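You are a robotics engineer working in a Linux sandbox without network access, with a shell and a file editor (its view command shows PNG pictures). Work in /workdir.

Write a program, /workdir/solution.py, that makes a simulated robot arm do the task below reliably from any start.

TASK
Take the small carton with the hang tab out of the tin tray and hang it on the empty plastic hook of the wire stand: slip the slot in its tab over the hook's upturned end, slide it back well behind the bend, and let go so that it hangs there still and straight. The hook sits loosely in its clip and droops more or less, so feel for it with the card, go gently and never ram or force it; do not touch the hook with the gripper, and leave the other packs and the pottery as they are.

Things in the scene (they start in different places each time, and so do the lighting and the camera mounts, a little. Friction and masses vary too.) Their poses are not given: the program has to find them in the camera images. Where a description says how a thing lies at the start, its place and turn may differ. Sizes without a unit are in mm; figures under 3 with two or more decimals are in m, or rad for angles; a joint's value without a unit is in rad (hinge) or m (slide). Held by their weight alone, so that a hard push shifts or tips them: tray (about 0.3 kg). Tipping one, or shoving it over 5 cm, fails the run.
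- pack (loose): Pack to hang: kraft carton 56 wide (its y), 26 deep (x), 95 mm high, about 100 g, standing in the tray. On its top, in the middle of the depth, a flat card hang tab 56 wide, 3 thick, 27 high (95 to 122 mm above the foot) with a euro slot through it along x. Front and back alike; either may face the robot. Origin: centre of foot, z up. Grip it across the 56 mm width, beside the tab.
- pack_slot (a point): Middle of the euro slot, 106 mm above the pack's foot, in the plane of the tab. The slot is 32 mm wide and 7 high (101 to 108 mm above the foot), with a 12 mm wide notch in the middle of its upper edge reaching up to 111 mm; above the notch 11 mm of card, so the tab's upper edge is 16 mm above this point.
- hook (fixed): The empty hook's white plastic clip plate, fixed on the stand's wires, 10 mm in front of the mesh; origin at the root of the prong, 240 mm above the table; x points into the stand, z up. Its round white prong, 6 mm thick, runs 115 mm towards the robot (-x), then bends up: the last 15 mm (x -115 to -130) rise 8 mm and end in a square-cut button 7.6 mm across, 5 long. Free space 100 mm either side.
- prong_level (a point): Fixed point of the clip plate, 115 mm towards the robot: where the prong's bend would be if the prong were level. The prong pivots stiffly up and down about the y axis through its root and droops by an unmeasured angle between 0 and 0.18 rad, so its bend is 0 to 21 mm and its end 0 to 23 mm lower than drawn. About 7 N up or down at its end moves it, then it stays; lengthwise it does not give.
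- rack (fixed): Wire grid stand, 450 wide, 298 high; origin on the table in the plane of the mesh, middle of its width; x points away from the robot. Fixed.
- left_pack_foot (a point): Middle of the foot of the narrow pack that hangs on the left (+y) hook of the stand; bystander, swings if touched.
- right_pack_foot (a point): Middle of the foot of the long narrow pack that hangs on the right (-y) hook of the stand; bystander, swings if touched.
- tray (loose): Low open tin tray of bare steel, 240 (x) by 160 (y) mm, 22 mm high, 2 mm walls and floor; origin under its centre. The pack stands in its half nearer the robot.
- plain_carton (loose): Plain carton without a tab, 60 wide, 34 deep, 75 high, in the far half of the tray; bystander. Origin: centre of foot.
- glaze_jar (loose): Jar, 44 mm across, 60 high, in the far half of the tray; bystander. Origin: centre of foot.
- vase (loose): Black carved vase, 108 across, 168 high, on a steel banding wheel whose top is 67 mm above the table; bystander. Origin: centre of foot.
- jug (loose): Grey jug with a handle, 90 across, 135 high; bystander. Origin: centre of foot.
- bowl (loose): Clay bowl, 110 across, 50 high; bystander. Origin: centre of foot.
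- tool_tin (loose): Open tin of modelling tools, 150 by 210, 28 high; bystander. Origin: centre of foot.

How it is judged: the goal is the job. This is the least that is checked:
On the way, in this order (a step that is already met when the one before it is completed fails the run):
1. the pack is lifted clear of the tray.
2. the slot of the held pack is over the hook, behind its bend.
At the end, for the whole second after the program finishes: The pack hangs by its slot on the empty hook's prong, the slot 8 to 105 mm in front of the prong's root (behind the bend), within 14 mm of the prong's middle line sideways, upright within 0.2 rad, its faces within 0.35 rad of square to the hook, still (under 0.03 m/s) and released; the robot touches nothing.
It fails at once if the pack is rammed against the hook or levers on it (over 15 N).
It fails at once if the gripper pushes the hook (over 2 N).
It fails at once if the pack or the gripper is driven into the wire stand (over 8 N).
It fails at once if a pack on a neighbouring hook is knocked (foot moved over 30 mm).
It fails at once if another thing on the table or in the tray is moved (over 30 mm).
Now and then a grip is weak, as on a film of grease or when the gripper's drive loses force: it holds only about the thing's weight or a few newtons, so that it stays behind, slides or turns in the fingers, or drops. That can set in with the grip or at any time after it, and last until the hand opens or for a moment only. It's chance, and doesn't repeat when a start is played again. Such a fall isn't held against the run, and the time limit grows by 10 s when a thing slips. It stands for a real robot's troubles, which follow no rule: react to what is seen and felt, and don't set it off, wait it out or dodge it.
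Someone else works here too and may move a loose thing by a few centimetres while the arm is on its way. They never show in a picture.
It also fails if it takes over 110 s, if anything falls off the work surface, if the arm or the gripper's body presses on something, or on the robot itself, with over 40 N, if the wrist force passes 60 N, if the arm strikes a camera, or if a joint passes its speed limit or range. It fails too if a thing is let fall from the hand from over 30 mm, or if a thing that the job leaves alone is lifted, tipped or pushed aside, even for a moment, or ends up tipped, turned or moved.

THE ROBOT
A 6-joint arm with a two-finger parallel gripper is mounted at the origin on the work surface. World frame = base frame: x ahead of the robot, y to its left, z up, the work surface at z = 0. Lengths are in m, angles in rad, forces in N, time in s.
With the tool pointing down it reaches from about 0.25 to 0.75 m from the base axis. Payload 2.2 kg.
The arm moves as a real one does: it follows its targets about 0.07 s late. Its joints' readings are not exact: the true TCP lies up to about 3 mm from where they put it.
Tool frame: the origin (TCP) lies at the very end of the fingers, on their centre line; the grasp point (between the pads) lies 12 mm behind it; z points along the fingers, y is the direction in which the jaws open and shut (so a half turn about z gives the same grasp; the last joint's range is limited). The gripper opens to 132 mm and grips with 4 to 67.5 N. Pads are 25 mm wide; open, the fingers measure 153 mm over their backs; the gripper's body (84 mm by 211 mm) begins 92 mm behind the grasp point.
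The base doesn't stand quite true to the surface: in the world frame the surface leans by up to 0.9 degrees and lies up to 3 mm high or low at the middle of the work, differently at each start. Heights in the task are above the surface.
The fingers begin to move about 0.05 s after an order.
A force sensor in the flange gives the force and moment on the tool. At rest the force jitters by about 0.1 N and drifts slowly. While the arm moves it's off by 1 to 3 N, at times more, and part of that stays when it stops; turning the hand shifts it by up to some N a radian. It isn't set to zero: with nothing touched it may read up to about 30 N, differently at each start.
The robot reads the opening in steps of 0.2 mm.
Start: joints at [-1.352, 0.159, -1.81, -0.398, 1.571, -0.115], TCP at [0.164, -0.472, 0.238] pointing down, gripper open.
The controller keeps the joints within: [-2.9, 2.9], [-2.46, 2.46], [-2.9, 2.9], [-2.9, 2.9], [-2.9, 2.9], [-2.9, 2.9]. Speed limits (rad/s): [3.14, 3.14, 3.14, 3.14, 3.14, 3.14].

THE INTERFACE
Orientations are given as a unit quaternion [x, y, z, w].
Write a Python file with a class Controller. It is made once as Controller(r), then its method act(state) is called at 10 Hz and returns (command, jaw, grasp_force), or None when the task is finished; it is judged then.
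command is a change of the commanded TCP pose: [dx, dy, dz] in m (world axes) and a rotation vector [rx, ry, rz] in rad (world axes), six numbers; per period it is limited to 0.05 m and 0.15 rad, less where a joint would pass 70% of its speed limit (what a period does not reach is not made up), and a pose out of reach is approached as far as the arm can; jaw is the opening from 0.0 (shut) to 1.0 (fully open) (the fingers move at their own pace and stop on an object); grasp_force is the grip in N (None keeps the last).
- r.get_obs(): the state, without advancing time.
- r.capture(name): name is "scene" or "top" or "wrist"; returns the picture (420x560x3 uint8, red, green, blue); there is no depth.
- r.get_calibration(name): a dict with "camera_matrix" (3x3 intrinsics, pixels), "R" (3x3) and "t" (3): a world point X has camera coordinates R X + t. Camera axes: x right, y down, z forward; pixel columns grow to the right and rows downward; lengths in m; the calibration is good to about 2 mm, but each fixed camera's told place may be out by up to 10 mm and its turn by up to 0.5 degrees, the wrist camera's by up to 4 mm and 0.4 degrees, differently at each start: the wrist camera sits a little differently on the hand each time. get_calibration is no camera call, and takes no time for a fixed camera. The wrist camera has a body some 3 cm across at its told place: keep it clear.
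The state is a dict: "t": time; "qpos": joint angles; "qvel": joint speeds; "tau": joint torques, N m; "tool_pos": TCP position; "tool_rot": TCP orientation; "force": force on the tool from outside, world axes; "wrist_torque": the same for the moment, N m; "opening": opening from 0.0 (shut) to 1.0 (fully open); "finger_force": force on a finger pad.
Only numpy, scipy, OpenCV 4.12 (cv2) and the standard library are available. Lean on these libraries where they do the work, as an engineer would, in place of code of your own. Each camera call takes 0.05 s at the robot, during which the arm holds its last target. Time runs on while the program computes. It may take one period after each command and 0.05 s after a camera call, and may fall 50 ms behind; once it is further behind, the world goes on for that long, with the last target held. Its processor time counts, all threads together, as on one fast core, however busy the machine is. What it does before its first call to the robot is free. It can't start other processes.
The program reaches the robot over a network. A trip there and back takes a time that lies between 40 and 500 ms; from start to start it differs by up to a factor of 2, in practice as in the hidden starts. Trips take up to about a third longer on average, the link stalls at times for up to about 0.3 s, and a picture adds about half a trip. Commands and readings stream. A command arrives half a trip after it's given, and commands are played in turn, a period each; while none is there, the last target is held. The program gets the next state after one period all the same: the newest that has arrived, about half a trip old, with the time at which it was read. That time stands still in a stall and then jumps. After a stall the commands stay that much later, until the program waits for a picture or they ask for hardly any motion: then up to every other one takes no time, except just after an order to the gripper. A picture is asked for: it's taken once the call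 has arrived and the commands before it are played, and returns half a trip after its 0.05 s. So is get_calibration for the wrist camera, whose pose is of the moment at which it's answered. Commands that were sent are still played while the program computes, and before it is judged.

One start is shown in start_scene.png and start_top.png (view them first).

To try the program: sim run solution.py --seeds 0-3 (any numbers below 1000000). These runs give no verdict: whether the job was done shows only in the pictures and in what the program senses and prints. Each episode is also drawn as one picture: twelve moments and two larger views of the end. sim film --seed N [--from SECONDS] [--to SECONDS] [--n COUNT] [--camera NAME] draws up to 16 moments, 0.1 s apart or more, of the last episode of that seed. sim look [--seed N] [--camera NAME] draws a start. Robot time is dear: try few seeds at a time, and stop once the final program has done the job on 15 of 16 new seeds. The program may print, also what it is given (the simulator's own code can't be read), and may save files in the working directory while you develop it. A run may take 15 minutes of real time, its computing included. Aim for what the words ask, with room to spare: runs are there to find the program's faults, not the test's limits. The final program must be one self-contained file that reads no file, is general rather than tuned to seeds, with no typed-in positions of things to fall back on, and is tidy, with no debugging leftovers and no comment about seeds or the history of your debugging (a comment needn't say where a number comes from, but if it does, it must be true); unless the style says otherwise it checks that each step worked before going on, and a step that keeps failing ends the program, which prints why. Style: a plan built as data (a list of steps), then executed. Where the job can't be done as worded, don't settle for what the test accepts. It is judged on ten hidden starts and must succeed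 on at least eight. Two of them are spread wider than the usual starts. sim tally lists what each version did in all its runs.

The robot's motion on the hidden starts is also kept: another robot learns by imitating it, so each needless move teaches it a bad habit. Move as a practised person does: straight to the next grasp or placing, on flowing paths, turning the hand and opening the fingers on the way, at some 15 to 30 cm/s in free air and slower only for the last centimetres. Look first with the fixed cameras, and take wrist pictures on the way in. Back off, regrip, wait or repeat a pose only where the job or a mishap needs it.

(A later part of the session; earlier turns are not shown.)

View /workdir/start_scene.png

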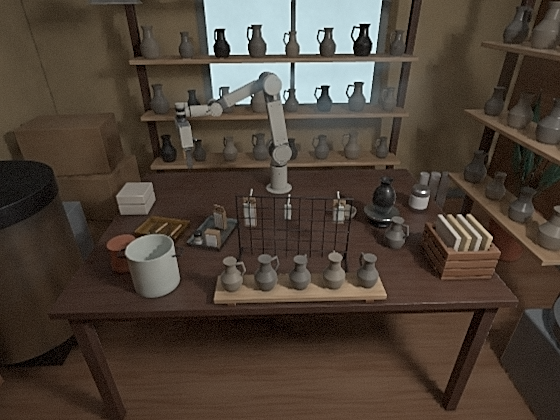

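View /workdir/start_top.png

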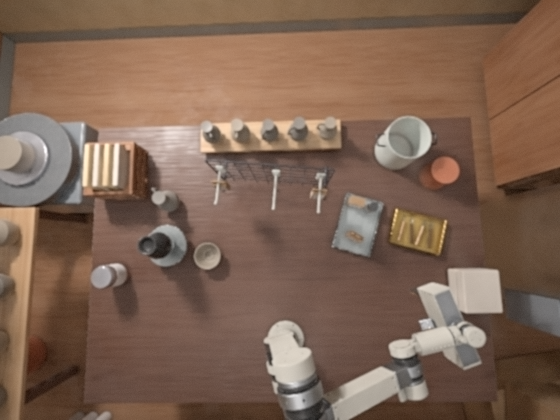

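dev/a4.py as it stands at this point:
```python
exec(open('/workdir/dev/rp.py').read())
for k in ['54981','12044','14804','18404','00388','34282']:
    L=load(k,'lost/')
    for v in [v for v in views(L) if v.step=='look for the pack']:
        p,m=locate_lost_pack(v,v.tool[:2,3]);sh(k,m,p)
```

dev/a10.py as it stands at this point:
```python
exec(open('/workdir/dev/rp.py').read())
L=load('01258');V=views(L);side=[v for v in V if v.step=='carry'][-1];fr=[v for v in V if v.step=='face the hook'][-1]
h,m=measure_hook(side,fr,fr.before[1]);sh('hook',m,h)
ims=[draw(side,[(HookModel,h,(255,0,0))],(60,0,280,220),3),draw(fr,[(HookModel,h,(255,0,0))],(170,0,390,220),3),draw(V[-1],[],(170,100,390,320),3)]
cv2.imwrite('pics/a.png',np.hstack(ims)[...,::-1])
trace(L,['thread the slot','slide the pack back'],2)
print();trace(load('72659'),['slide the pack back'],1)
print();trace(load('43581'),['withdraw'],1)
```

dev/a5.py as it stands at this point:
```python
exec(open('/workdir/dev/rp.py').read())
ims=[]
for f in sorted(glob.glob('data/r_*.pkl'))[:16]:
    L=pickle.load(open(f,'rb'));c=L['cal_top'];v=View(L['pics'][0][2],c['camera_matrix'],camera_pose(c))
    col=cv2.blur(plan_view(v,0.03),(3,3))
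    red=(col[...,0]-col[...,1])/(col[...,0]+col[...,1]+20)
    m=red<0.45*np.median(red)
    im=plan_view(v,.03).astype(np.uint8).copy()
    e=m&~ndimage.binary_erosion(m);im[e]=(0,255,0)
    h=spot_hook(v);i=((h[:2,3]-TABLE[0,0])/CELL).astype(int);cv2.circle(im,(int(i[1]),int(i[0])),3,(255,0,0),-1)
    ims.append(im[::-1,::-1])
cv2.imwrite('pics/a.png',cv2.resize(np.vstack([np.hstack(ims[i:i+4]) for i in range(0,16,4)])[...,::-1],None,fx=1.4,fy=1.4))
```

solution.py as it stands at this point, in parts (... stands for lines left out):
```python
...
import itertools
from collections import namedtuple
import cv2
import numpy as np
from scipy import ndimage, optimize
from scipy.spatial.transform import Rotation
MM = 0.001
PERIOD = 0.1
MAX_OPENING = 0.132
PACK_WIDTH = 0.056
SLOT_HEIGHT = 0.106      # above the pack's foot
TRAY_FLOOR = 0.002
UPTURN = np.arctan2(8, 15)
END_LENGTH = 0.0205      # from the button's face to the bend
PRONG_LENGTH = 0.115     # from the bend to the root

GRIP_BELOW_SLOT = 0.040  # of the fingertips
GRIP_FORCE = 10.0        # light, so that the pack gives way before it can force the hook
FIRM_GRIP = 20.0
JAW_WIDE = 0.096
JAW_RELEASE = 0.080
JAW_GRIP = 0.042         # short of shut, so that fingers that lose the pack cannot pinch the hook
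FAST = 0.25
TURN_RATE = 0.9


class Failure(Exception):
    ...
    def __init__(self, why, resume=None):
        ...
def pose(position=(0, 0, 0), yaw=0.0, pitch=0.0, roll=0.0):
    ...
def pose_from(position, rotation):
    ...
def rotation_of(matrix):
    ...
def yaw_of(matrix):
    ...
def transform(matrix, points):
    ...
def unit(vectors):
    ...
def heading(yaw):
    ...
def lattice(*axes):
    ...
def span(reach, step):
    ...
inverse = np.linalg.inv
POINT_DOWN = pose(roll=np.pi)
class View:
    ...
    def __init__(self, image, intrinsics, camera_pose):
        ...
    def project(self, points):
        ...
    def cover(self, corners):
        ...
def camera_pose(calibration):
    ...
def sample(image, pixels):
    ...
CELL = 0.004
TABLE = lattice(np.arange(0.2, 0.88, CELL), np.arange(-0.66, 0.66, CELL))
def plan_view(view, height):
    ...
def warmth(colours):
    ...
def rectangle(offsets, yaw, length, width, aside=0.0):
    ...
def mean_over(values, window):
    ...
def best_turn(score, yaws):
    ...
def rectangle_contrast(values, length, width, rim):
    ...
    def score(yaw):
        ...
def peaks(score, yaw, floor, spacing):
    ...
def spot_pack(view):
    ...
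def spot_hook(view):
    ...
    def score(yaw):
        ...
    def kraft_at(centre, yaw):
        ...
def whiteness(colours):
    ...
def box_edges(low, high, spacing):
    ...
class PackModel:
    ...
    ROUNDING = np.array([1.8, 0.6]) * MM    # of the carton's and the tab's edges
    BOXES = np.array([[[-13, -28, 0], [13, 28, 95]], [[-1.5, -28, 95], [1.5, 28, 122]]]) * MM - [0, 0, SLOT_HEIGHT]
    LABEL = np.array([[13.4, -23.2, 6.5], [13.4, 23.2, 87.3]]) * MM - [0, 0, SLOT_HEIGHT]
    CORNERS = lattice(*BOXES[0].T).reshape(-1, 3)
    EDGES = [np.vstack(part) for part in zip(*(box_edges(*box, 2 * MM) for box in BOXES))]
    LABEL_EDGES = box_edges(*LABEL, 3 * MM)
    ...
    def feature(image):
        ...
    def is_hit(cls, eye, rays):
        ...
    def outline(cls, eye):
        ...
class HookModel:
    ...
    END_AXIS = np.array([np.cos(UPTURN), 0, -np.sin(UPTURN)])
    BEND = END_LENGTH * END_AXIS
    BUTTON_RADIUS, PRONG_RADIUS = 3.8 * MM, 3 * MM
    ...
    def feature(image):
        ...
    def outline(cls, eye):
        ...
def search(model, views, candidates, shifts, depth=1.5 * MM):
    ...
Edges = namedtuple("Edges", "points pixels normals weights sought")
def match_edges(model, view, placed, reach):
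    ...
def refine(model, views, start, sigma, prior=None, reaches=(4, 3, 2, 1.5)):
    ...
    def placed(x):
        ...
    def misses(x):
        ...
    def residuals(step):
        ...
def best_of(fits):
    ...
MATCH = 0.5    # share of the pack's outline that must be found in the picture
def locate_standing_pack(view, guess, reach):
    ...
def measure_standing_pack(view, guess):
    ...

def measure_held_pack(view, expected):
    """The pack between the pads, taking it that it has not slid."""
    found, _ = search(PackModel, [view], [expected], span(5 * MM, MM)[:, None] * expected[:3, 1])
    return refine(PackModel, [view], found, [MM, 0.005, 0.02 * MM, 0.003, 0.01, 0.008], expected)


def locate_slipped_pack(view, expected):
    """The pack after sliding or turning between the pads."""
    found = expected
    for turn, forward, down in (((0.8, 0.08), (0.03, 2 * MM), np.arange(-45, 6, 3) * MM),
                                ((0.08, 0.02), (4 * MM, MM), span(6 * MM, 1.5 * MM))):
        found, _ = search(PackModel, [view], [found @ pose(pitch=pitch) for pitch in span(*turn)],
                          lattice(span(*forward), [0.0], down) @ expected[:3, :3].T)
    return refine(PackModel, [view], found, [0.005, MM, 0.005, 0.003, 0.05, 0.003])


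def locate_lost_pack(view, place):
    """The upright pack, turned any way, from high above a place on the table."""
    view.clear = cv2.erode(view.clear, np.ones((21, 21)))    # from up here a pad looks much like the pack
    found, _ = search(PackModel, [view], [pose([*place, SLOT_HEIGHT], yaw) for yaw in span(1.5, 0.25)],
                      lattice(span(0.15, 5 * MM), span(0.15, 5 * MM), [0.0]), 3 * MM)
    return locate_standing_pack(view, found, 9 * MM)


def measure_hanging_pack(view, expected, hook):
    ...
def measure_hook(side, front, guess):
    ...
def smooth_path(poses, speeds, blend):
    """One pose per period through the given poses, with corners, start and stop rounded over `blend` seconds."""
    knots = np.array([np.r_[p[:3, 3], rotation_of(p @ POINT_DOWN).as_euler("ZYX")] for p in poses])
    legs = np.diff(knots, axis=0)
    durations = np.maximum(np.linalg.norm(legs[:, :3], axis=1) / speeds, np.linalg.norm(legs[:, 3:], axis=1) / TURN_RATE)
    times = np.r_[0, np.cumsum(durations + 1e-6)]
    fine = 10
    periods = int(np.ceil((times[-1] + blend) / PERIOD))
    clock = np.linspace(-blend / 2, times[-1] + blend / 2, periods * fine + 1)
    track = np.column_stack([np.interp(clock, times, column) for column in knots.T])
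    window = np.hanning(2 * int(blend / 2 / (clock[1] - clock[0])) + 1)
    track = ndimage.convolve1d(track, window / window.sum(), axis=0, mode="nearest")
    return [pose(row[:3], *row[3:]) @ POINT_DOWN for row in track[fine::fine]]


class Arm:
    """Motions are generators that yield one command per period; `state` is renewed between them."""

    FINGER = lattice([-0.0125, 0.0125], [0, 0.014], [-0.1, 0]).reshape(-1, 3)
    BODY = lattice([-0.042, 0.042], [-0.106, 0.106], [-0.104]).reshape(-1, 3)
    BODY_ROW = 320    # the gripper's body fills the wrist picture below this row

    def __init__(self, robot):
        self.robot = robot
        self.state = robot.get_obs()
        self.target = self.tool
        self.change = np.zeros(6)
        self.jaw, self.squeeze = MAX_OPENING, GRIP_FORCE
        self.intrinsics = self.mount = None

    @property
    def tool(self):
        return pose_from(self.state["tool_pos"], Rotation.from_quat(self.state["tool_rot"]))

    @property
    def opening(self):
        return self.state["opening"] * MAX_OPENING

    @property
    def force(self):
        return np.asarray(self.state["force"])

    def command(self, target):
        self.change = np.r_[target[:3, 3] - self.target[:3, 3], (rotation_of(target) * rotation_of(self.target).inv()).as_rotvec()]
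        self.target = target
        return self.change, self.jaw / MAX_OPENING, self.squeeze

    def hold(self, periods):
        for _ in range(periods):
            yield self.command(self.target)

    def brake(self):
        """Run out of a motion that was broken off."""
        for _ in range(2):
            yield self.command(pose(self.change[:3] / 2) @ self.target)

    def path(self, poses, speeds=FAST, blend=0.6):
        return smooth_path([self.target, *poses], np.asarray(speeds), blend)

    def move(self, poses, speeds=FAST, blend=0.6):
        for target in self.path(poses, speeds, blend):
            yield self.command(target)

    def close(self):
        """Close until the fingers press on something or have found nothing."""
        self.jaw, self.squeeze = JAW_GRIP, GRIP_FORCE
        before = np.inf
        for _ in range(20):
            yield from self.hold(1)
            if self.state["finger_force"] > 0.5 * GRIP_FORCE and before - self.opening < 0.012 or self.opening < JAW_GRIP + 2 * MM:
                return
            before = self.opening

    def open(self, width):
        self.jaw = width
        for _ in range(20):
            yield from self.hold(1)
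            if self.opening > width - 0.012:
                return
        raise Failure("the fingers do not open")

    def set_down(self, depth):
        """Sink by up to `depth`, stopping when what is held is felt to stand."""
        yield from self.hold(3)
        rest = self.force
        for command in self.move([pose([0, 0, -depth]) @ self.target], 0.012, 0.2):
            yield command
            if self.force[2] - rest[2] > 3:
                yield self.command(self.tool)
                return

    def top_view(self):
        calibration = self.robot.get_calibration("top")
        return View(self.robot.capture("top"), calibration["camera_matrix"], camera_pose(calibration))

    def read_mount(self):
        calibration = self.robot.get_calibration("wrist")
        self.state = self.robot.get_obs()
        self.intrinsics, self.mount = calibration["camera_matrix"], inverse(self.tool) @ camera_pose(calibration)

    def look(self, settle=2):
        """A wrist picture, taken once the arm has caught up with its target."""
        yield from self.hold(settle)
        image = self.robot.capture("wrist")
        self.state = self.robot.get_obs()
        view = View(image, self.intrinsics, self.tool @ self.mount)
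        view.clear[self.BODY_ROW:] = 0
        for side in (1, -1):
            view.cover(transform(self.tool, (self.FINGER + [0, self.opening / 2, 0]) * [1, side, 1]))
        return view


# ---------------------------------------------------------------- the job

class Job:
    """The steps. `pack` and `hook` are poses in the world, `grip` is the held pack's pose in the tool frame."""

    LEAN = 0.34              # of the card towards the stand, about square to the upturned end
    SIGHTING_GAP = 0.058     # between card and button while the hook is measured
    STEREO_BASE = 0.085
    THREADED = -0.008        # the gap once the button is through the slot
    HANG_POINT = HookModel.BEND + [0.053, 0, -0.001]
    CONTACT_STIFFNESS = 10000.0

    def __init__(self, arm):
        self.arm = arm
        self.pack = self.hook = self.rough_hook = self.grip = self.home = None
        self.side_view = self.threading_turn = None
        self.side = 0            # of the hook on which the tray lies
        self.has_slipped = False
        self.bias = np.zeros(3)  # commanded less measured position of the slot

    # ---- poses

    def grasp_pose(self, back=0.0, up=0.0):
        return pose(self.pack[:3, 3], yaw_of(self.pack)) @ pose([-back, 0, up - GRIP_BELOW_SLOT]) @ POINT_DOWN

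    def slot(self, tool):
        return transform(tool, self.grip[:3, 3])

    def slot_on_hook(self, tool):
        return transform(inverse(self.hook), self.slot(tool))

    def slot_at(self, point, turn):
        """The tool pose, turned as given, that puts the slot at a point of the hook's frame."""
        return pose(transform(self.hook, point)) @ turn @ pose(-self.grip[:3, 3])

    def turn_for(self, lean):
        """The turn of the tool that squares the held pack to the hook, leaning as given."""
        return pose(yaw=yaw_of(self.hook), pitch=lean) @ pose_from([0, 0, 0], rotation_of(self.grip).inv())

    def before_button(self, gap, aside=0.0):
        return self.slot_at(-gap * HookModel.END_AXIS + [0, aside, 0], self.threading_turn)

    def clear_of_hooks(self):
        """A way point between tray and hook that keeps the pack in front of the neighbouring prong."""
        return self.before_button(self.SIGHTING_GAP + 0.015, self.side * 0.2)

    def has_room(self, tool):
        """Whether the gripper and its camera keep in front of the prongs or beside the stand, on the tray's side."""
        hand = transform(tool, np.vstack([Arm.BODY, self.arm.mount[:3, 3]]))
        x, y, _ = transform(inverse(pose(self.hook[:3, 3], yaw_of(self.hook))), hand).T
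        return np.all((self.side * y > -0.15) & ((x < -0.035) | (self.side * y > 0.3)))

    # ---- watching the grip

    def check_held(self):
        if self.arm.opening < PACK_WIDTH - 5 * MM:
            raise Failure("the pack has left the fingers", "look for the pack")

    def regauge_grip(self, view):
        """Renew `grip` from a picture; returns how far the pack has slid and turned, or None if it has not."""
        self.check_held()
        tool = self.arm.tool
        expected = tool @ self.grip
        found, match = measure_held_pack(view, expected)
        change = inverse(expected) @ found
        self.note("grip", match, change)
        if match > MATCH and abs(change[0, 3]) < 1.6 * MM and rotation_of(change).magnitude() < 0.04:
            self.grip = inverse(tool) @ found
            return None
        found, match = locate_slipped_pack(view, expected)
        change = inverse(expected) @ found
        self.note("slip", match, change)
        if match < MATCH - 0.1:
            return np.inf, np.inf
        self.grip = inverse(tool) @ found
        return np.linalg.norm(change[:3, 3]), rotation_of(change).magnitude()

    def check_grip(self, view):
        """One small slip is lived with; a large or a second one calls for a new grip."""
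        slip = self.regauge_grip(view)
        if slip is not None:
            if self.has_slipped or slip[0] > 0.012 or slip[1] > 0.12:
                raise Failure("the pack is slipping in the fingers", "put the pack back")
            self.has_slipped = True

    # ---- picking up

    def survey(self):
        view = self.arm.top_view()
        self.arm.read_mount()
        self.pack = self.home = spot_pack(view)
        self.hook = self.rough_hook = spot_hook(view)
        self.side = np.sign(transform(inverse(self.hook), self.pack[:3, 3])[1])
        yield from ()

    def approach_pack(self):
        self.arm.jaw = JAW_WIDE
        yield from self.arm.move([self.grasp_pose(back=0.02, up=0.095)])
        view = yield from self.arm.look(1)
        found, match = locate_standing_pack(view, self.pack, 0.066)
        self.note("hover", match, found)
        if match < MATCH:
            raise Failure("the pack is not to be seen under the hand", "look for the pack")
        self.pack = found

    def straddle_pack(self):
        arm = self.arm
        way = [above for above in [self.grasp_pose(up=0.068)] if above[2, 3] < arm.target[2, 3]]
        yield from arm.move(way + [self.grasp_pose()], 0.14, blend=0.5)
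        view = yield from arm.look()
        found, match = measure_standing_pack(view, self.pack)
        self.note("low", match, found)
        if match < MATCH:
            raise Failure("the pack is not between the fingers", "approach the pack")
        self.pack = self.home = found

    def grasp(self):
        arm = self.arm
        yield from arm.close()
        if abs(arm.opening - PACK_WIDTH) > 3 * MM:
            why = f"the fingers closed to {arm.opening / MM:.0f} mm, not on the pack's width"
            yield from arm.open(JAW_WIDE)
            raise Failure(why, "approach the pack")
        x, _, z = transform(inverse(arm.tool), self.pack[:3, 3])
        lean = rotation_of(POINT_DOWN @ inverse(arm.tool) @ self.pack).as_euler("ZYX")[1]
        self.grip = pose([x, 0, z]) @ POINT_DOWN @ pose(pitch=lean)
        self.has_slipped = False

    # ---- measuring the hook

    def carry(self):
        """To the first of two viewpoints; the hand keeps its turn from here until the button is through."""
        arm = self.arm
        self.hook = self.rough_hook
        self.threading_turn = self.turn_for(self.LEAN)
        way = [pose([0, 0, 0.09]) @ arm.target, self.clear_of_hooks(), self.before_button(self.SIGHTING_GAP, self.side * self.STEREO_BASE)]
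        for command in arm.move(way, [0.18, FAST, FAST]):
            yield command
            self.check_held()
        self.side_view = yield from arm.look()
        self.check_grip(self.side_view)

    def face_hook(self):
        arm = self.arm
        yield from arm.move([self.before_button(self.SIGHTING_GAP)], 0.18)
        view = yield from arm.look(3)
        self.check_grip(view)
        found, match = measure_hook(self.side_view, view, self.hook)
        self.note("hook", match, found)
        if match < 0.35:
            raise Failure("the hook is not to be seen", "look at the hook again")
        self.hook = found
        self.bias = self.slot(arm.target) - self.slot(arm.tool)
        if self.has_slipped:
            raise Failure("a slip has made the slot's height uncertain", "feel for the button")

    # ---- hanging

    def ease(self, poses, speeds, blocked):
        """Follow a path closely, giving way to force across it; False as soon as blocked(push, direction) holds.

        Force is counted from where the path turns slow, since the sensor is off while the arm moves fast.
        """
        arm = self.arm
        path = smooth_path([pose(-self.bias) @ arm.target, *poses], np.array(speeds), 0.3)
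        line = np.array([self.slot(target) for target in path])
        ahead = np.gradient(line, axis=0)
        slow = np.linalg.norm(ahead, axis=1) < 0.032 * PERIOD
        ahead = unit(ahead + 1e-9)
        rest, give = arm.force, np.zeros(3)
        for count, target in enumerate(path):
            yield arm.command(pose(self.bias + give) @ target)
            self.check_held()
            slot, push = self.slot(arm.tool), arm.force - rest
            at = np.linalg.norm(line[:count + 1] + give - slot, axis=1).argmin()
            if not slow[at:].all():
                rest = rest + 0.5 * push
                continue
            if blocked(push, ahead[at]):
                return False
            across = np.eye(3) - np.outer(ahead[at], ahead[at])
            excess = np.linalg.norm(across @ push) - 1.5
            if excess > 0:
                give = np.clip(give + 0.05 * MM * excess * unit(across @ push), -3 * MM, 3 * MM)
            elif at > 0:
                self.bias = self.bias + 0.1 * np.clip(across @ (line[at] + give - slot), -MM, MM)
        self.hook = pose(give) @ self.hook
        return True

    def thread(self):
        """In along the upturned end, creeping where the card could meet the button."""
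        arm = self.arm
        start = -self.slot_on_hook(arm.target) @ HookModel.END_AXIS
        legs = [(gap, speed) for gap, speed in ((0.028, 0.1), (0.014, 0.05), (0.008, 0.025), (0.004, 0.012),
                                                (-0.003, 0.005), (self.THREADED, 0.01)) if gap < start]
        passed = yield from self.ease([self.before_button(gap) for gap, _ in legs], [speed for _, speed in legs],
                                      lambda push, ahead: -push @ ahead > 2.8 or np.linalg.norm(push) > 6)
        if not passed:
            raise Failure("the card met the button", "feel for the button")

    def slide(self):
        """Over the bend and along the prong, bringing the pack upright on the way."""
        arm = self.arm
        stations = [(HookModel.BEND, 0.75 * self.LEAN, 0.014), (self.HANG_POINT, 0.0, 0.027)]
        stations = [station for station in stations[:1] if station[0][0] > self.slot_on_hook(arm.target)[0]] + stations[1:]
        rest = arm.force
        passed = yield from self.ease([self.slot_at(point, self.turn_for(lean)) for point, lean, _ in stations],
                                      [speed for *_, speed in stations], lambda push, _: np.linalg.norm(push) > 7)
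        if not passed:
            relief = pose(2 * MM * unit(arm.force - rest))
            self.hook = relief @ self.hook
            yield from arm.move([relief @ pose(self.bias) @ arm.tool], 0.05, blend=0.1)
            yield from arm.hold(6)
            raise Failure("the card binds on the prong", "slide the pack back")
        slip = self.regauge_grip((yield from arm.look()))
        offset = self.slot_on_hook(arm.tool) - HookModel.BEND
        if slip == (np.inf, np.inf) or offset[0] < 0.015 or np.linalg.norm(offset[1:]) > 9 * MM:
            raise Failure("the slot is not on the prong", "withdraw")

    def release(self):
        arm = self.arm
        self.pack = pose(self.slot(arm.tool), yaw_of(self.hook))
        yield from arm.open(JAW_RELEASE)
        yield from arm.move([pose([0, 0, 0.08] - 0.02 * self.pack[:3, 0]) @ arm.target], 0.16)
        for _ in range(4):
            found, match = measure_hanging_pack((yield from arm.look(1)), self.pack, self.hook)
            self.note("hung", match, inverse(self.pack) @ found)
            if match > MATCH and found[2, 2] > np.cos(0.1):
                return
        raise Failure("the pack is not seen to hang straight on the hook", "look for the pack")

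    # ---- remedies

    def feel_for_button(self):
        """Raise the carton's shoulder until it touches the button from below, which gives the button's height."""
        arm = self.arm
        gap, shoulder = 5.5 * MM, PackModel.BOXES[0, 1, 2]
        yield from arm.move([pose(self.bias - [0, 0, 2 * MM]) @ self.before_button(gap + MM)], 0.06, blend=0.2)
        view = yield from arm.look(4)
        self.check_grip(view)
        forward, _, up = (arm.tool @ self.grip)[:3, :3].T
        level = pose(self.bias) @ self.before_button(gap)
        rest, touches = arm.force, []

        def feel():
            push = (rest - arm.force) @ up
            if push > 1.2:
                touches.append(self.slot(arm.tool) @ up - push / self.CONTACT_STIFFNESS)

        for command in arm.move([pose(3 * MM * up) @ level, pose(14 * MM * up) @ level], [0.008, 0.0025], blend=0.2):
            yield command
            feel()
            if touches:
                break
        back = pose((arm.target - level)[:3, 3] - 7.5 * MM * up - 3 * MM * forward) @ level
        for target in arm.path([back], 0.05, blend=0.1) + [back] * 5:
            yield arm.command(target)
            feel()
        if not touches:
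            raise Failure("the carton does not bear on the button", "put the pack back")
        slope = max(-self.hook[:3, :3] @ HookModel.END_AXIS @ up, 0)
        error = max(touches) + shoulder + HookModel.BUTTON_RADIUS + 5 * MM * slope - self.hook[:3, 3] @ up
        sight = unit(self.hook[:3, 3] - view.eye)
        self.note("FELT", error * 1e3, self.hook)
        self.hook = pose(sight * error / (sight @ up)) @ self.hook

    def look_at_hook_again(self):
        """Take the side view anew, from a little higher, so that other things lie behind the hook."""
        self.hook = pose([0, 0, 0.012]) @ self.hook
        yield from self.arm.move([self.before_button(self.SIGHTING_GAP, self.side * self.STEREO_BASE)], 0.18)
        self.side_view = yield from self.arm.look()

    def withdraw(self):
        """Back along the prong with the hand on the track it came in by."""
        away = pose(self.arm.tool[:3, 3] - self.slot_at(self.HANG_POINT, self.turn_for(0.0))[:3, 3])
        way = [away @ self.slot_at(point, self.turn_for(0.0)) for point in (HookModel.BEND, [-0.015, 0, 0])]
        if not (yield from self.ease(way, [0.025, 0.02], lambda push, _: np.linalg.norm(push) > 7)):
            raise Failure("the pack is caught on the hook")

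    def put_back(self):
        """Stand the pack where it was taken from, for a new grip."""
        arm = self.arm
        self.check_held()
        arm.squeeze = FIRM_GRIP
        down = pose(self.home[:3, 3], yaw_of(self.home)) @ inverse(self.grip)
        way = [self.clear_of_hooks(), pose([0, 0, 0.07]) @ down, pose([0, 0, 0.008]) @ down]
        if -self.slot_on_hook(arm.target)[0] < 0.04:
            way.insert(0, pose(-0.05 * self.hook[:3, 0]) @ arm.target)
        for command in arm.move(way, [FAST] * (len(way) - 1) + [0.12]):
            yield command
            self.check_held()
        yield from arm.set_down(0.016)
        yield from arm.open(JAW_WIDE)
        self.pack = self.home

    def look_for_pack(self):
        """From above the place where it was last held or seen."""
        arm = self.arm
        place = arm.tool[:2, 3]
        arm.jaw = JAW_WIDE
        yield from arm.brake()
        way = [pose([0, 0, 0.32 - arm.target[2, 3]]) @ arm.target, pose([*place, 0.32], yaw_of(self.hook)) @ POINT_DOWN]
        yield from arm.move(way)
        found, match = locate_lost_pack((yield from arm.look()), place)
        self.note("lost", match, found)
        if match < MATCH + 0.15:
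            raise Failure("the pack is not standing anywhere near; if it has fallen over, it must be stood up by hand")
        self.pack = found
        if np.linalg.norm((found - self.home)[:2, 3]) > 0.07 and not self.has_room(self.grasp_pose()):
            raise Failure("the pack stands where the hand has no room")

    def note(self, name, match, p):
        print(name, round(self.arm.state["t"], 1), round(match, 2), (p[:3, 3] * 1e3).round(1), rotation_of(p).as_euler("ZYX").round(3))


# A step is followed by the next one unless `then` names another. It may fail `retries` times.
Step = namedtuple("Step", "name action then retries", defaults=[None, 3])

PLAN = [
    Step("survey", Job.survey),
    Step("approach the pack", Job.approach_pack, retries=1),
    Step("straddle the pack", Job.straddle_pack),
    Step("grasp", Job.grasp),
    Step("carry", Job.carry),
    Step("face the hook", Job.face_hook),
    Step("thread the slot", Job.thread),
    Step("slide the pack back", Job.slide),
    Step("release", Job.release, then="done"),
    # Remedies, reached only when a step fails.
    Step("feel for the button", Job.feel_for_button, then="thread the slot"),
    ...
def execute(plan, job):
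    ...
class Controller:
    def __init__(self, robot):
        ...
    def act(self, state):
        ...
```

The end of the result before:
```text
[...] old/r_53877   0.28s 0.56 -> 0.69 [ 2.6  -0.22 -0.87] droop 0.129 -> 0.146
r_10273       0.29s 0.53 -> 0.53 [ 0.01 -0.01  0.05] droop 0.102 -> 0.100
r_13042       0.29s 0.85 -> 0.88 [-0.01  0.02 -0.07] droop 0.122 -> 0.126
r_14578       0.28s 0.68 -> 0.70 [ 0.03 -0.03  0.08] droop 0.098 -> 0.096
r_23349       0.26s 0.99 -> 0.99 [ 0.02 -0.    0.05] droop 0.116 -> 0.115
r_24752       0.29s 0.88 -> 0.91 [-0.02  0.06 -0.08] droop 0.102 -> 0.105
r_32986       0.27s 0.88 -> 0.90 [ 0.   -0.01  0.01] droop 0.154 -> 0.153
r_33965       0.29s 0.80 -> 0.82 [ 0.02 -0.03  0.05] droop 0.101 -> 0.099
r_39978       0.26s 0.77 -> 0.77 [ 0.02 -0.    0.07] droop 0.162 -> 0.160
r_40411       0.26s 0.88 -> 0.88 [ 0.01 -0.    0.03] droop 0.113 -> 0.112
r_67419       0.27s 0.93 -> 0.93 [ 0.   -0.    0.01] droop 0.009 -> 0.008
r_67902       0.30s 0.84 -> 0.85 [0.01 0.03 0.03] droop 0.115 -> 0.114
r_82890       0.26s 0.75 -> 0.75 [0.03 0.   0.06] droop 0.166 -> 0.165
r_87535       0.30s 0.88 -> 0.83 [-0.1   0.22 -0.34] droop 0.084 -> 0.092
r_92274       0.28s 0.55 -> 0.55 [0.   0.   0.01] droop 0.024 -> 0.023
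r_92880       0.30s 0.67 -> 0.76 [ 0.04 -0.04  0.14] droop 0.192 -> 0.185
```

```bash
cd /workdir && python3 - <<'E'
s=open('solution.py').read()
def between(a,b,new):
    global s
    i=s.index(a);j=s.index(b,i);s=s[:i]+new+s[j:]
between('def locate_slipped_pack','def locate_lost_pack','''def locate_slipped_pack(view, expected):
    """The pack after sliding between the pads, or turning back about them as its weight or the hook would turn it."""
    pivot = pose([0, 0, 0.012 - GRIP_BELOW_SLOT])
    shifts = lattice(span(0.018, MM), [0.0], np.arange(-50, 10, 1.5) * MM) @ expected[:3, :3].T
    starts = [search(PackModel, [view], [expected @ pivot @ pose(pitch=pitch) @ inverse(pivot)], shifts)[0]
              for pitch in np.arange(-0.9, 0.1, 0.06)]
    return best_of(refine(PackModel, [view], start, [0.005, MM, 0.005, 0.003, 0.05, 0.003]) for start in starts)


''')
open('solution.py','w').write(s)
E
cat > dev/b4.py <<'E'
exec(open('/workdir/dev/rp.py').read())
ims=[]
for k,i in [('92274',2),('36730',3),('01258',-1),('00581',2)]:
    v=views(load(k))[i];e=v.tool@v.before[2];t=time.process_time()
    q,n=locate_slipped_pack(v,e);sh(k+' %.2fs'%(time.process_time()-t),n,inverse(e)@q)
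    ims.append(draw(v,[(PackModel,q,(0,255,0))],(190,110,370,330),3)[:,:480])
cv2.imwrite('pics/a.png',np.hstack(ims)[...,::-1])
rng=np.random.default_rng(0);piv=pose([0,0,-.028]);E=[]
for f in sorted(glob.glob('data/r_*.pkl')):
    for v in views(pickle.load(open(f,'rb'))):
        if v.step in('carry','face the hook','slide the pack back') and v.before[2] is not None:
            e=v.tool@v.before[2];p,m=measure_held_pack(v,e)
            if m<.6 or '00581' in f: continue
            slip=pose([rng.uniform(-5,10)*MM,0,rng.uniform(-40,0)*MM])@piv@pose(pitch=rng.uniform(-.4,.03))@inverse(piv)
            q,n=locate_slipped_pack(v,p@inverse(slip));d=inverse(p)@q
            E.append([n,d[0,3]*1e3,d[2,3]*1e3,d[0,2]*100])
E=np.array(E);print(len(E),E.mean(0),E.std(0),E.min(0),E.max(0))
E
OMP_NUM_THREADS=1 python3 dev/b4.py
```

View /workdir/pics/a.png

```text
  92274 0.66s 0.75 [ 2.3 -1.  -3.9] ['-0.000', '-0.123', '-0.004']
  36730 0.59s 0.7 [ 1.3 -0.1 -5.8] ['0.000', '-0.032', '-0.000']
  01258 0.58s 0.71 [-34.4   0.2 -12.6] ['0.001', '-0.797', '0.002']
  00581 0.58s 0.89 [-0.6  0.7 -5.9] ['-0.000', '-0.057', '-0.000']
57 [0.86 2.37 2.47 8.09] [ 0.06  4.7   6.21 15.31] [ 0.7  -2.01 -4.1  -2.32] [ 0.99 16.27 22.11 42.62]
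```

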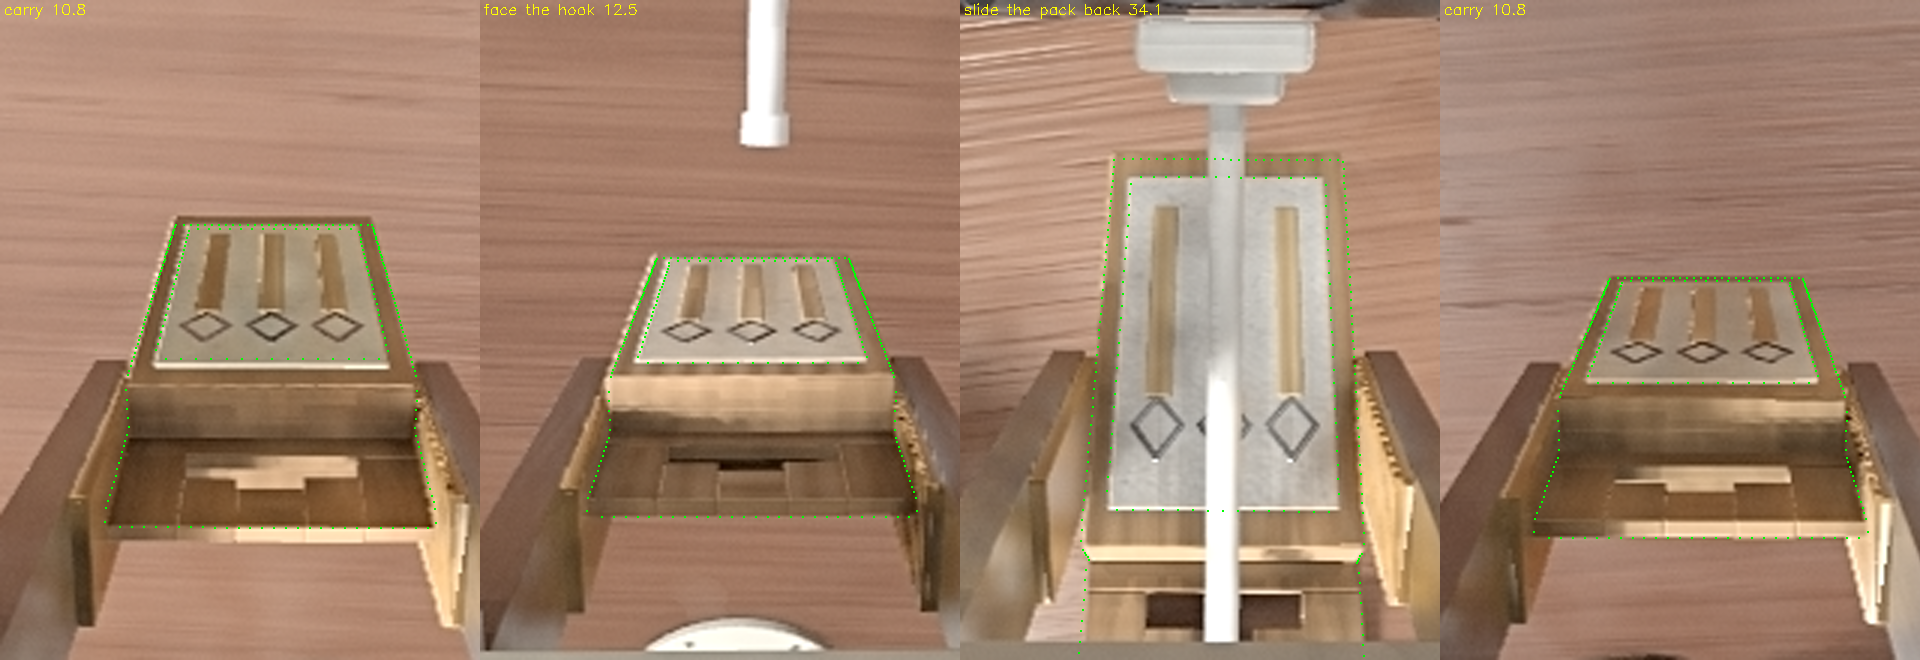

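```bash
cd /workdir && python3 - <<'E'
s=open('solution.py').read()
def rep(a,b):
    global s
    assert s.count(a)==1,(s.count(a),a)
    s=s.replace(a,b)
def between(a,b,new):
    global s
    i=s.index(a);j=s.index(b,i);s=s[:i]+new+s[j:]
rep('''    return best_of(refine(PackModel, [view], start, [0.005, MM, 0.005, 0.003, 0.05, 0.003]) for start in starts)
''','''    sigma = [0.005, MM, 0.005, 0.003, 0.05, 0.003]
    found, _ = best_of(refine(PackModel, [view], start, sigma) for start in starts)
    return best_of(refine(PackModel, [view], found @ pose([0, 0, up]), sigma) for up in span(7 * MM, 3.5 * MM))
''')
between('GRIP_FORCE = 10.0','JAW_WIDE','''GRIP_FORCE = 10.0
LOOSE_GRIP = 5.0         # on the prong: the pack slides in the fingers before it can lever on the hook
FIRM_GRIP = 15.0         # for a pack that has begun to slip
''')
between('    def set_down','    def top_view','''    def set_down(self, height):
        """Sink to a height of the tool, or until what is held is felt to stand."""
        yield from self.hold(3)
        rest = self.force
        for command in self.move([pose([0, 0, height - self.target[2, 3]]) @ self.target], 0.015, 0.2):
            yield command
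            if self.force[2] - rest[2] > 3:
                return

''')
rep('        self.has_slipped = False\n        self.bias','        self.bias')
rep('        self.has_slipped = False\n','')
rep('''        if self.has_slipped:
            raise Failure("a slip has made the slot's height uncertain", "feel for the button")
''','')
between('    def regauge_grip','    # ---- picking up','''    def regauge_grip(self, view):
        """Renew `grip` from a picture; returns how far the pack has slid and turned, both zero if it has held."""
        self.check_held()
        tool = self.arm.tool
        expected = tool @ self.grip
        found, match = measure_held_pack(view, expected)
        change = inverse(expected) @ found
        self.note("grip", match, change)
        if match > MATCH and abs(change[0, 3]) < 1.6 * MM and rotation_of(change).magnitude() < 0.04:
            self.grip = inverse(tool) @ found
            return 0.0, 0.0
        found, match = locate_slipped_pack(view, expected)
        change = inverse(expected) @ found
        self.note("slip", match, change)
        if match < MATCH - 0.1:
            return np.inf, np.inf
        self.grip = inverse(tool) @ found
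        return np.linalg.norm(change[:3, 3]), rotation_of(change).magnitude()

    def look_past_pack(self, settle=2, may_slide=0.0, may_turn=0.0):
        """A picture with the held pack masked out, once it has shown that the grip holds."""
        view = yield from self.arm.look(settle)
        slid, turned = self.regauge_grip(view)
        if slid > may_slide or turned > may_turn:
            raise Failure("the pack has slipped in the fingers", "put the pack back")
        view.cover(transform(self.arm.tool @ self.grip, PackModel.CORNERS))
        return view

''')
rep('''        self.side_view = yield from arm.look()
        self.check_grip(self.side_view)
''','''        self.side_view = yield from self.look_past_pack()
''')
rep('''        view = yield from arm.look(3)
        self.check_grip(view)
''','''        view = yield from self.look_past_pack(3)
''')
rep('''        view = yield from arm.look(4)
        self.check_grip(view)
''','''        view = yield from self.look_past_pack(4, may_slide=0.008, may_turn=0.12)
''')
rep('self.side_view = yield from self.arm.look()','self.side_view = yield from self.look_past_pack()')
rep('if match < 0.35:','if match < MATCH - 0.1:')
rep('''giving way to force across it; False as soon as blocked(push, direction) holds.''','''giving way to force across it. Stops, returning the push, if blocked(push, direction).''')
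rep('''            if blocked(push, ahead[at]):
                return False
''','''            if blocked(push, ahead[at]):
                return push
''')
rep("-3 * MM, 3 * MM)\n","-5 * MM, 5 * MM)\n")
rep('''        self.hook = pose(give) @ self.hook
        return True
''','''        self.hook = pose(give) @ self.hook
        return None
''')
between('    def thread(self)','    def release','''    def thread(self):
        """In along the upturned end to the bend, creeping where the card could meet the button."""
        arm = self.arm
        start = -self.slot_on_hook(arm.target) @ HookModel.END_AXIS
        legs = [(self.before_button(gap), speed) for gap, speed in self.THREADING if gap < start]
        legs.append((self.slot_at(HookModel.BEND, self.turn_for(0.75 * self.LEAN)), 0.014))
        push = yield from self.ease(*zip(*legs), lambda push, ahead: -push @ ahead > 2.8 or np.linalg.norm(push) > 6)
        if push is None:
            return
        depth = self.slot_on_hook(arm.tool) @ HookModel.END_AXIS
        head_on = -unit(push) @ self.hook[:3, :3] @ HookModel.END_AXIS > 0.75
        if head_on and abs(depth) > 3 * MM:
            self.hook = self.hook @ pose(depth * HookModel.END_AXIS)
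        if head_on or depth < 5 * MM:
            raise Failure("the card met the button", "feel for the button")

    def slide(self):
        """Along the prong with a loose grip, bringing the pack upright on the way."""
        arm = self.arm
        arm.squeeze = LOOSE_GRIP
        stations = [point for point in (HookModel.BEND, self.HANG_POINT) if point[0] > self.slot_on_hook(arm.target)[0] + 4 * MM]
        leans = [0.75 * self.LEAN, 0.0][-len(stations):]
        yield from self.ease([self.slot_at(point, self.turn_for(lean)) for point, lean in zip(stations, leans)], 0.027, self.is_caught)
        _, turned = self.regauge_grip((yield from arm.look()))
        offset = self.slot_on_hook(arm.tool) - HookModel.BEND
        if turned > 0.55 or offset[0] < 0.012 or np.linalg.norm(offset[1:]) > 0.012:
            raise Failure("the slot is not well on the prong", "withdraw")

    @staticmethod
    def is_caught(push, _):
        return np.linalg.norm(push) > 11

''')
rep('''    THREADED = -0.008        # the gap once the button is through the slot
''','''    # Gap between card and button, and the speed down to it.
    THREADING = [(0.028, 0.1), (0.014, 0.05), (0.008, 0.025), (0.004, 0.012), (-0.003, 0.005), (-0.008, 0.01)]
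''')
rep('''        if not (yield from self.ease(way, [0.025, 0.02], lambda push, _: np.linalg.norm(push) > 7)):''','''        if (yield from self.ease(way, [0.025, 0.02], self.is_caught)) is not None:''')
rep('pose([0, 0, 0.008]) @ down]','pose([0, 0, 0.012]) @ down]')
rep('''        yield from arm.set_down(0.016)
        yield from arm.open(JAW_WIDE)
        self.pack = self.home
''','''        self.pack = self.home
        yield from arm.set_down(min(down[2, 3], self.grasp_pose()[2, 3]) - 2 * MM)
        yield from arm.open(JAW_WIDE)
''')
open('solution.py','w').write(s)
E
sed -i 's/uniform(-.4,.03)/uniform(-.08,.03)/' dev/b4.py; OMP_NUM_THREADS=1 python3 dev/b4.py
cat >> dev/fault.py <<'E'
if _case=='near': _once('face the hook',after=_set('hook',lambda h:h@pose([-.008,0,0])))
if _case.startswith('off'):
    _up,_pit={'off1':(.02,.2),'off2':(.03,0)}[_case]
    _g=Job.grasp;_d=[]
    def _og(job):
        if _d: yield from _g(job);return
        _d.append(1);nom=inverse(job.arm.tool)@job.pack;p=job.pack
        piv=pose([0,0,-.012]);T=pose([0,0,_up])@job.arm.target@piv@pose(pitch=-_pit)@inverse(piv)
        yield from job.arm.move([T],.05);yield from job.arm.hold(8);job.pack=job.arm.tool@nom
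        yield from _g(job);job.pack=p
    PLAN=[s._replace(action=_og) if s.name=='grasp' else s for s in PLAN]
E
dev/flt.sh 32-39 "['off1','off2','hook','bind','bind2','near','withdraw','high']" | grep -v drawn
```

```text
  92274 0.77s 0.87 [-1.1 -1.1 -6.2] ['-0.000', '-0.175', '-0.004']
  36730 0.69s 0.7 [ 1.2 -0.1 -5.9] ['0.001', '-0.033', '-0.000']
  01258 0.68s 0.7 [-34.7   0.  -13. ] ['0.003', '-0.802', '0.003']
  00581 0.64s 0.81 [ 0.8  0.8 -8.5] ['-0.000', '-0.041', '-0.001']
57 [ 0.86  0.22 -0.05  0.3 ] [0.06 0.92 1.7  1.09] [ 0.72 -1.87 -6.09 -2.21] [0.99 2.14 3.18 2.75]
seed 32: ran (30.32 s, 1.36 s of it while the program computed)
  peaks (forces smoothed over 0.04 s; joint_speed as a share of its limit): {'wrist_N': 2.04, 'joint_speed': 0.41}
  printed:
    case off2
    hover 4.3 0.86 [ 424.1 -194.2  107.7] [ 0.507 -0.003 -0.004]
    low 6.5 0.9 [ 423.9 -192.7  110.6] [ 0.507  0.008 -0.005]
    grip 12.6 0.61 [ 1.4  0.5 -0. ] [-0.002 -0.011  0.002]
    grip 14.5 0.53 [-0.7 -0.3  0. ] [ 0.003  0.002 -0.   ]
    hook 14.5 0.63 [536.9 197.6 238.9] [-0.144 -0.1   -0.   ]
    grip 22.6 0.6 [-0.5 -0.   0. ] [-0.    -0.003  0.001]
    hung 25.0 0.42 [ 6.9 10.6  0.1] [ 0.034  0.007 -0.056]
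    hung 25.6 0.27 [ 9.7 -3.5  0.7] [ 0.041 -0.038 -0.015]
    hung 26.2 0.34 [ 9.6 -4.4  1.3] [ 0.025 -0.038 -0.004]
    hung 26.8 0.3 [ 9.8 -3.7  1.1] [ 0.029 -0.035 -0.012]
    'release': the pack is not seen to hang straight on the hook; going on with 'look for the pack'.
    lost 28.6 0.62 [588.  210.9 106.3] [ 1.437 -0.008  0.007]
    Stopped at 'look for the pack': the pack is not standing anywhere near; if it has fallen over, it must be stood up by hand.
    log 72659
seed 33: ran (27.13 s, 1.74 s of it while the program computed)
  peaks (forces smoothed over 0.04 s; joint_speed as a share of its limit): {'wrist_N': 7.04, 'joint_speed': 0.16}
  printed:
    case bind
    hover 4.2 0.88 [ 507.9 -339.7  107.3] [ 0.045  0.01  -0.001]
    low 6.5 0.92 [ 506.8 -339.   107.2] [ 0.038  0.017 -0.001]
    grip 11.2 0.98 [ 0.1 -0.4  0. ] [-0.006 -0.008  0.001]
    grip 13.2 0.86 [0.  0.1 0. ] [-0.003 -0.001  0.001]
    hook 13.2 0.65 [560.6 194.2 228.2] [ 0.003 -0.11  -0.   ]
    grip 21.6 0.21 [ 1.7  0.9 -0. ] [-0.001 -0.007  0.003]
    slip 21.6 0.85 [-9.3 -0.3 -6.2] [ 0.001 -0.272  0.   ]
    hung 24.9 0.33 [-2.6  0.3 -0.9] [ 0.011  0.037 -0.002]
    hung 25.6 0.82 [ 0.1  0.  -0.1] [ 0.025 -0.027  0.009]
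    The pack hangs on the hook.
    log 43581
seed 34: ran (38.4 s, 1.93 s of it while the program computed)
  peaks (forces smoothed over 0.04 s; joint_speed as a share of its limit): {'wrist_N': 30.81, 'joint_speed': 0.4}
  printed:
    case off1
    hover 4.4 0.84 [ 398.2 -292.6  106.1] [ 0.358 -0.002 -0.003]
    low 6.8 0.86 [ 396.7 -291.7  103.9] [ 0.357 -0.001 -0.001]
    grip 12.6 0.33 [-1.6 -2.2  0. ] [ 0.001  0.017 -0.001]
    slip 12.6 0.84 [  0.3   0.8 -17.6] [ 0.    -0.178  0.002]
    'carry': the pack has slipped in the fingers; going on with 'put the pack back'.
    low 19.6 0.83 [ 399.3 -296.6  104.9] [ 0.376  0.003 -0.004]
    grip 23.6 0.89 [0.8 0.8 0. ] [-0.001  0.001 -0.002]
    grip 25.7 0.83 [0.  0.1 0. ] [-0.001  0.001 -0.001]
    hook 25.7 0.71 [506.1  15.3 238.4] [-0.035 -0.078 -0.   ]
    grip 34.2 0.88 [0. 0. 0.] [-0.002 -0.001 -0.   ]
    hung 36.8 0.91 [ 1.2 -1.2  0.4] [ 0.003  0.001 -0.011]
    The pack hangs on the hook.
    log 00581
seed 35: ran (46.53 s, 1.85 s of it while the program computed)
  peaks (forces smoothed over 0.04 s; joint_speed as a share of its limit): {'wrist_N': 31.97, 'joint_speed': 0.47}
  printed:
    case hook
    hover 4.4 0.9 [ 383.6 -249.1  103.3] [0.408 0.002 0.011]
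    low 6.7 0.87 [ 384.4 -249.6  104.6] [0.407 0.013 0.006]
    grip 10.4 0.77 [-0.1 -1.1  0. ] [-0.    -0.002  0.001]
    grip 12.5 0.45 [-1.4  2.3  0. ] [ 0.001  0.004 -0.   ]
    slip 12.5 0.7 [ 1.5 -0.1 -5.6] [ 0.002 -0.031 -0.   ]
    'face the hook': the pack has slipped in the fingers; going on with 'put the pack back'.
    low 19.7 0.9 [ 388.5 -253.1  104.8] [0.419 0.011 0.006]
    grip 23.4 0.57 [-0.8 -1.3 -0. ] [ 0.003 -0.008  0.001]
    grip 25.5 0.63 [ 0.4 -0.  -0. ] [0.003 0.004 0.001]
    hook 25.5 0.93 [501.7  14.2 232.8] [ 0.028 -0.12   0.   ]
    'thread the slot': the card met the button; going on with 'feel for the button'.
    grip 29.2 0.59 [ 1.5  0.5 -0. ] [-0.001 -0.018  0.   ]
    FELT 35.1 5.63 [501.7  14.2 232.8] [ 0.028 -0.12   0.   ]
    grip 42.4 0.67 [-0.   0.2 -0. ] [-0.004  0.     0.001]
    hung 45.0 0.91 [-1.1 -1.5 -4.3] [-0.012 -0.004  0.006]
    The pack hangs on the hook.
    log 36730
seed 36: ran (23.84 s, 1.02 s of it while the program computed)
  peaks (forces smoothed over 0.04 s; joint_speed as a share of its limit): {'wrist_N': 8.43, 'joint_speed': 0.35}
  printed:
    case bind2
    hover 4.2 0.81 [ 392.1 -223.3  107.8] [0.41  0.006 0.003]
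    low 6.4 0.93 [ 391.7 -223.5  109. ] [0.409 0.011 0.002]
    grip 10.2 0.81 [ 0.  -2.1  0. ] [ 0.006  0.002 -0.001]
    grip 12.2 0.85 [ 0.1  0.2 -0. ] [-0.001 -0.007 -0.   ]
    hook 12.2 0.92 [485.2 187.6 236.3] [-0.073 -0.107  0.   ]
    grip 20.0 0.75 [-0.1  0.1 -0. ] [ 0.002  0.006 -0.001]
    hung 22.4 0.81 [1.7 0.5 0.3] [-0.007  0.     0.004]
    The pack hangs on the hook.
    log 24752
seed 37: ran (34.98 s, 2.45 s of it while the program computed)
  peaks (forces smoothed over 0.04 s; joint_speed as a share of its limit): {'wrist_N': 5.87, 'joint_speed': 0.2}
  printed:
    case near
    hover 4.1 0.91 [ 498.3 -237.5  107.8] [-0.253 -0.002 -0.014]
    low 6.2 0.86 [ 497.  -236.6  107.5] [-0.253  0.003 -0.015]
    grip 10.4 0.87 [ 0.3  0.2 -0. ] [ 0.002 -0.007 -0.006]
    grip 12.4 0.91 [ 0.   0.2 -0. ] [ 0.001 -0.002 -0.004]
    hook 12.4 0.82 [559.7 212.4 241.6] [-0.131 -0.01  -0.   ]
    'thread the slot': the card met the button; going on with 'feel for the button'.
    grip 17.4 0.53 [ 1.7  0.4 -0. ] [ 0.    -0.045 -0.   ]
    slip 17.4 0.86 [-3.7  0.   2.2] [-0.001 -0.107  0.004]
    FELT 23.5 6.79 [558.1 212.6 238.2] [-0.131 -0.01  -0.   ]
    grip 30.5 0.57 [-3.1  2.6  0. ] [-0.004 -0.005 -0.   ]
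    slip 30.5 0.72 [-8.7  0.1 -7. ] [-0.002 -0.245 -0.001]
    hung 33.5 0.85 [ 0.8 -0.1  2. ] [-0.005  0.029 -0.006]
    The pack hangs on the hook.
    log 01258
seed 38: ran (50.07 s, 2.12 s of it while the program computed)
  peaks (forces smoothed over 0.04 s; joint_speed as a share of its limit): {'wrist_N': 7.36, 'joint_speed': 0.25}
  printed:
    case withdraw
    hover 3.9 0.77 [ 468.7 -378.7  108.4] [ 0.03  -0.005 -0.014]
    low 6.1 0.75 [ 468.5 -378.3  111.3] [ 0.026  0.004 -0.014]
    grip 10.0 0.9 [ 0.2 -0.8  0. ] [-0.003 -0.01   0.   ]
    grip 12.1 0.86 [ 0. -0.  0.] [-0.001 -0.004 -0.   ]
    hook 12.1 0.92 [548.8  17.4 231.1] [-0.088 -0.157 -0.001]
    grip 20.5 0.74 [ 0.2 -0.2  0. ] [-0.001 -0.004  0.   ]
    'slide the pack back': injected; going on with 'withdraw'.
    low 31.2 0.74 [ 468.2 -378.7  111.8] [ 0.025  0.003 -0.015]
    grip 35.2 0.94 [-0.1 -0.8  0. ] [-0.002 -0.009 -0.   ]
    grip 37.1 0.88 [ 0. -0.  0.] [-0.001 -0.003 -0.   ]
    hook 37.1 0.87 [549.   17.5 231.5] [-0.088 -0.156 -0.001]
    grip 45.5 0.35 [-1.5  2.2  0. ] [-0.001 -0.007 -0.   ]
    slip 45.5 0.87 [-3.9 -0.1 -1.7] [ 0.    -0.158  0.003]
    hung 48.5 0.91 [-2.1 -0.1 -1.2] [-0.005 -0.011 -0.003]
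    The pack hangs on the hook.
    log 32986
seed 39: ran (28.54 s, 1.11 s of it while the program computed)
  peaks (forces smoothed over 0.04 s; joint_speed as a share of its limit): {'wrist_N': 8.57, 'joint_speed': 0.21}
  printed:
    case high
    hover 3.8 0.97 [ 511.  -311.3  105.1] [-0.182 -0.002  0.011]
    low 6.0 0.96 [ 510.6 -311.   105. ] [-0.182  0.002  0.011]
    grip 10.0 0.82 [ 0.2 -1.9 -0. ] [ 0.004 -0.003  0.001]
    grip 11.8 0.84 [ 0.  -0.1  0. ] [0.004 0.003 0.001]
    hook 11.8 0.85 [559.5 169.6 237.4] [ 0.09  -0.116  0.001]
    'thread the slot': the card met the button; going on with 'feel for the button'.
    grip 15.8 0.68 [ 1.4 -0.  -0. ] [-0.004 -0.004 -0.001]
    FELT 17.9 -3.67 [559.5 169.6 241.4] [ 0.09  -0.116  0.001]
    grip 24.8 0.7 [-0.1 -0.1 -0. ] [ 0.006 -0.001  0.   ]
    hung 27.1 0.73 [-1.7  0.7 -3.7] [ 0.066 -0.007  0.004]
    The pack hangs on the hook.
    log 67902
8 run
```

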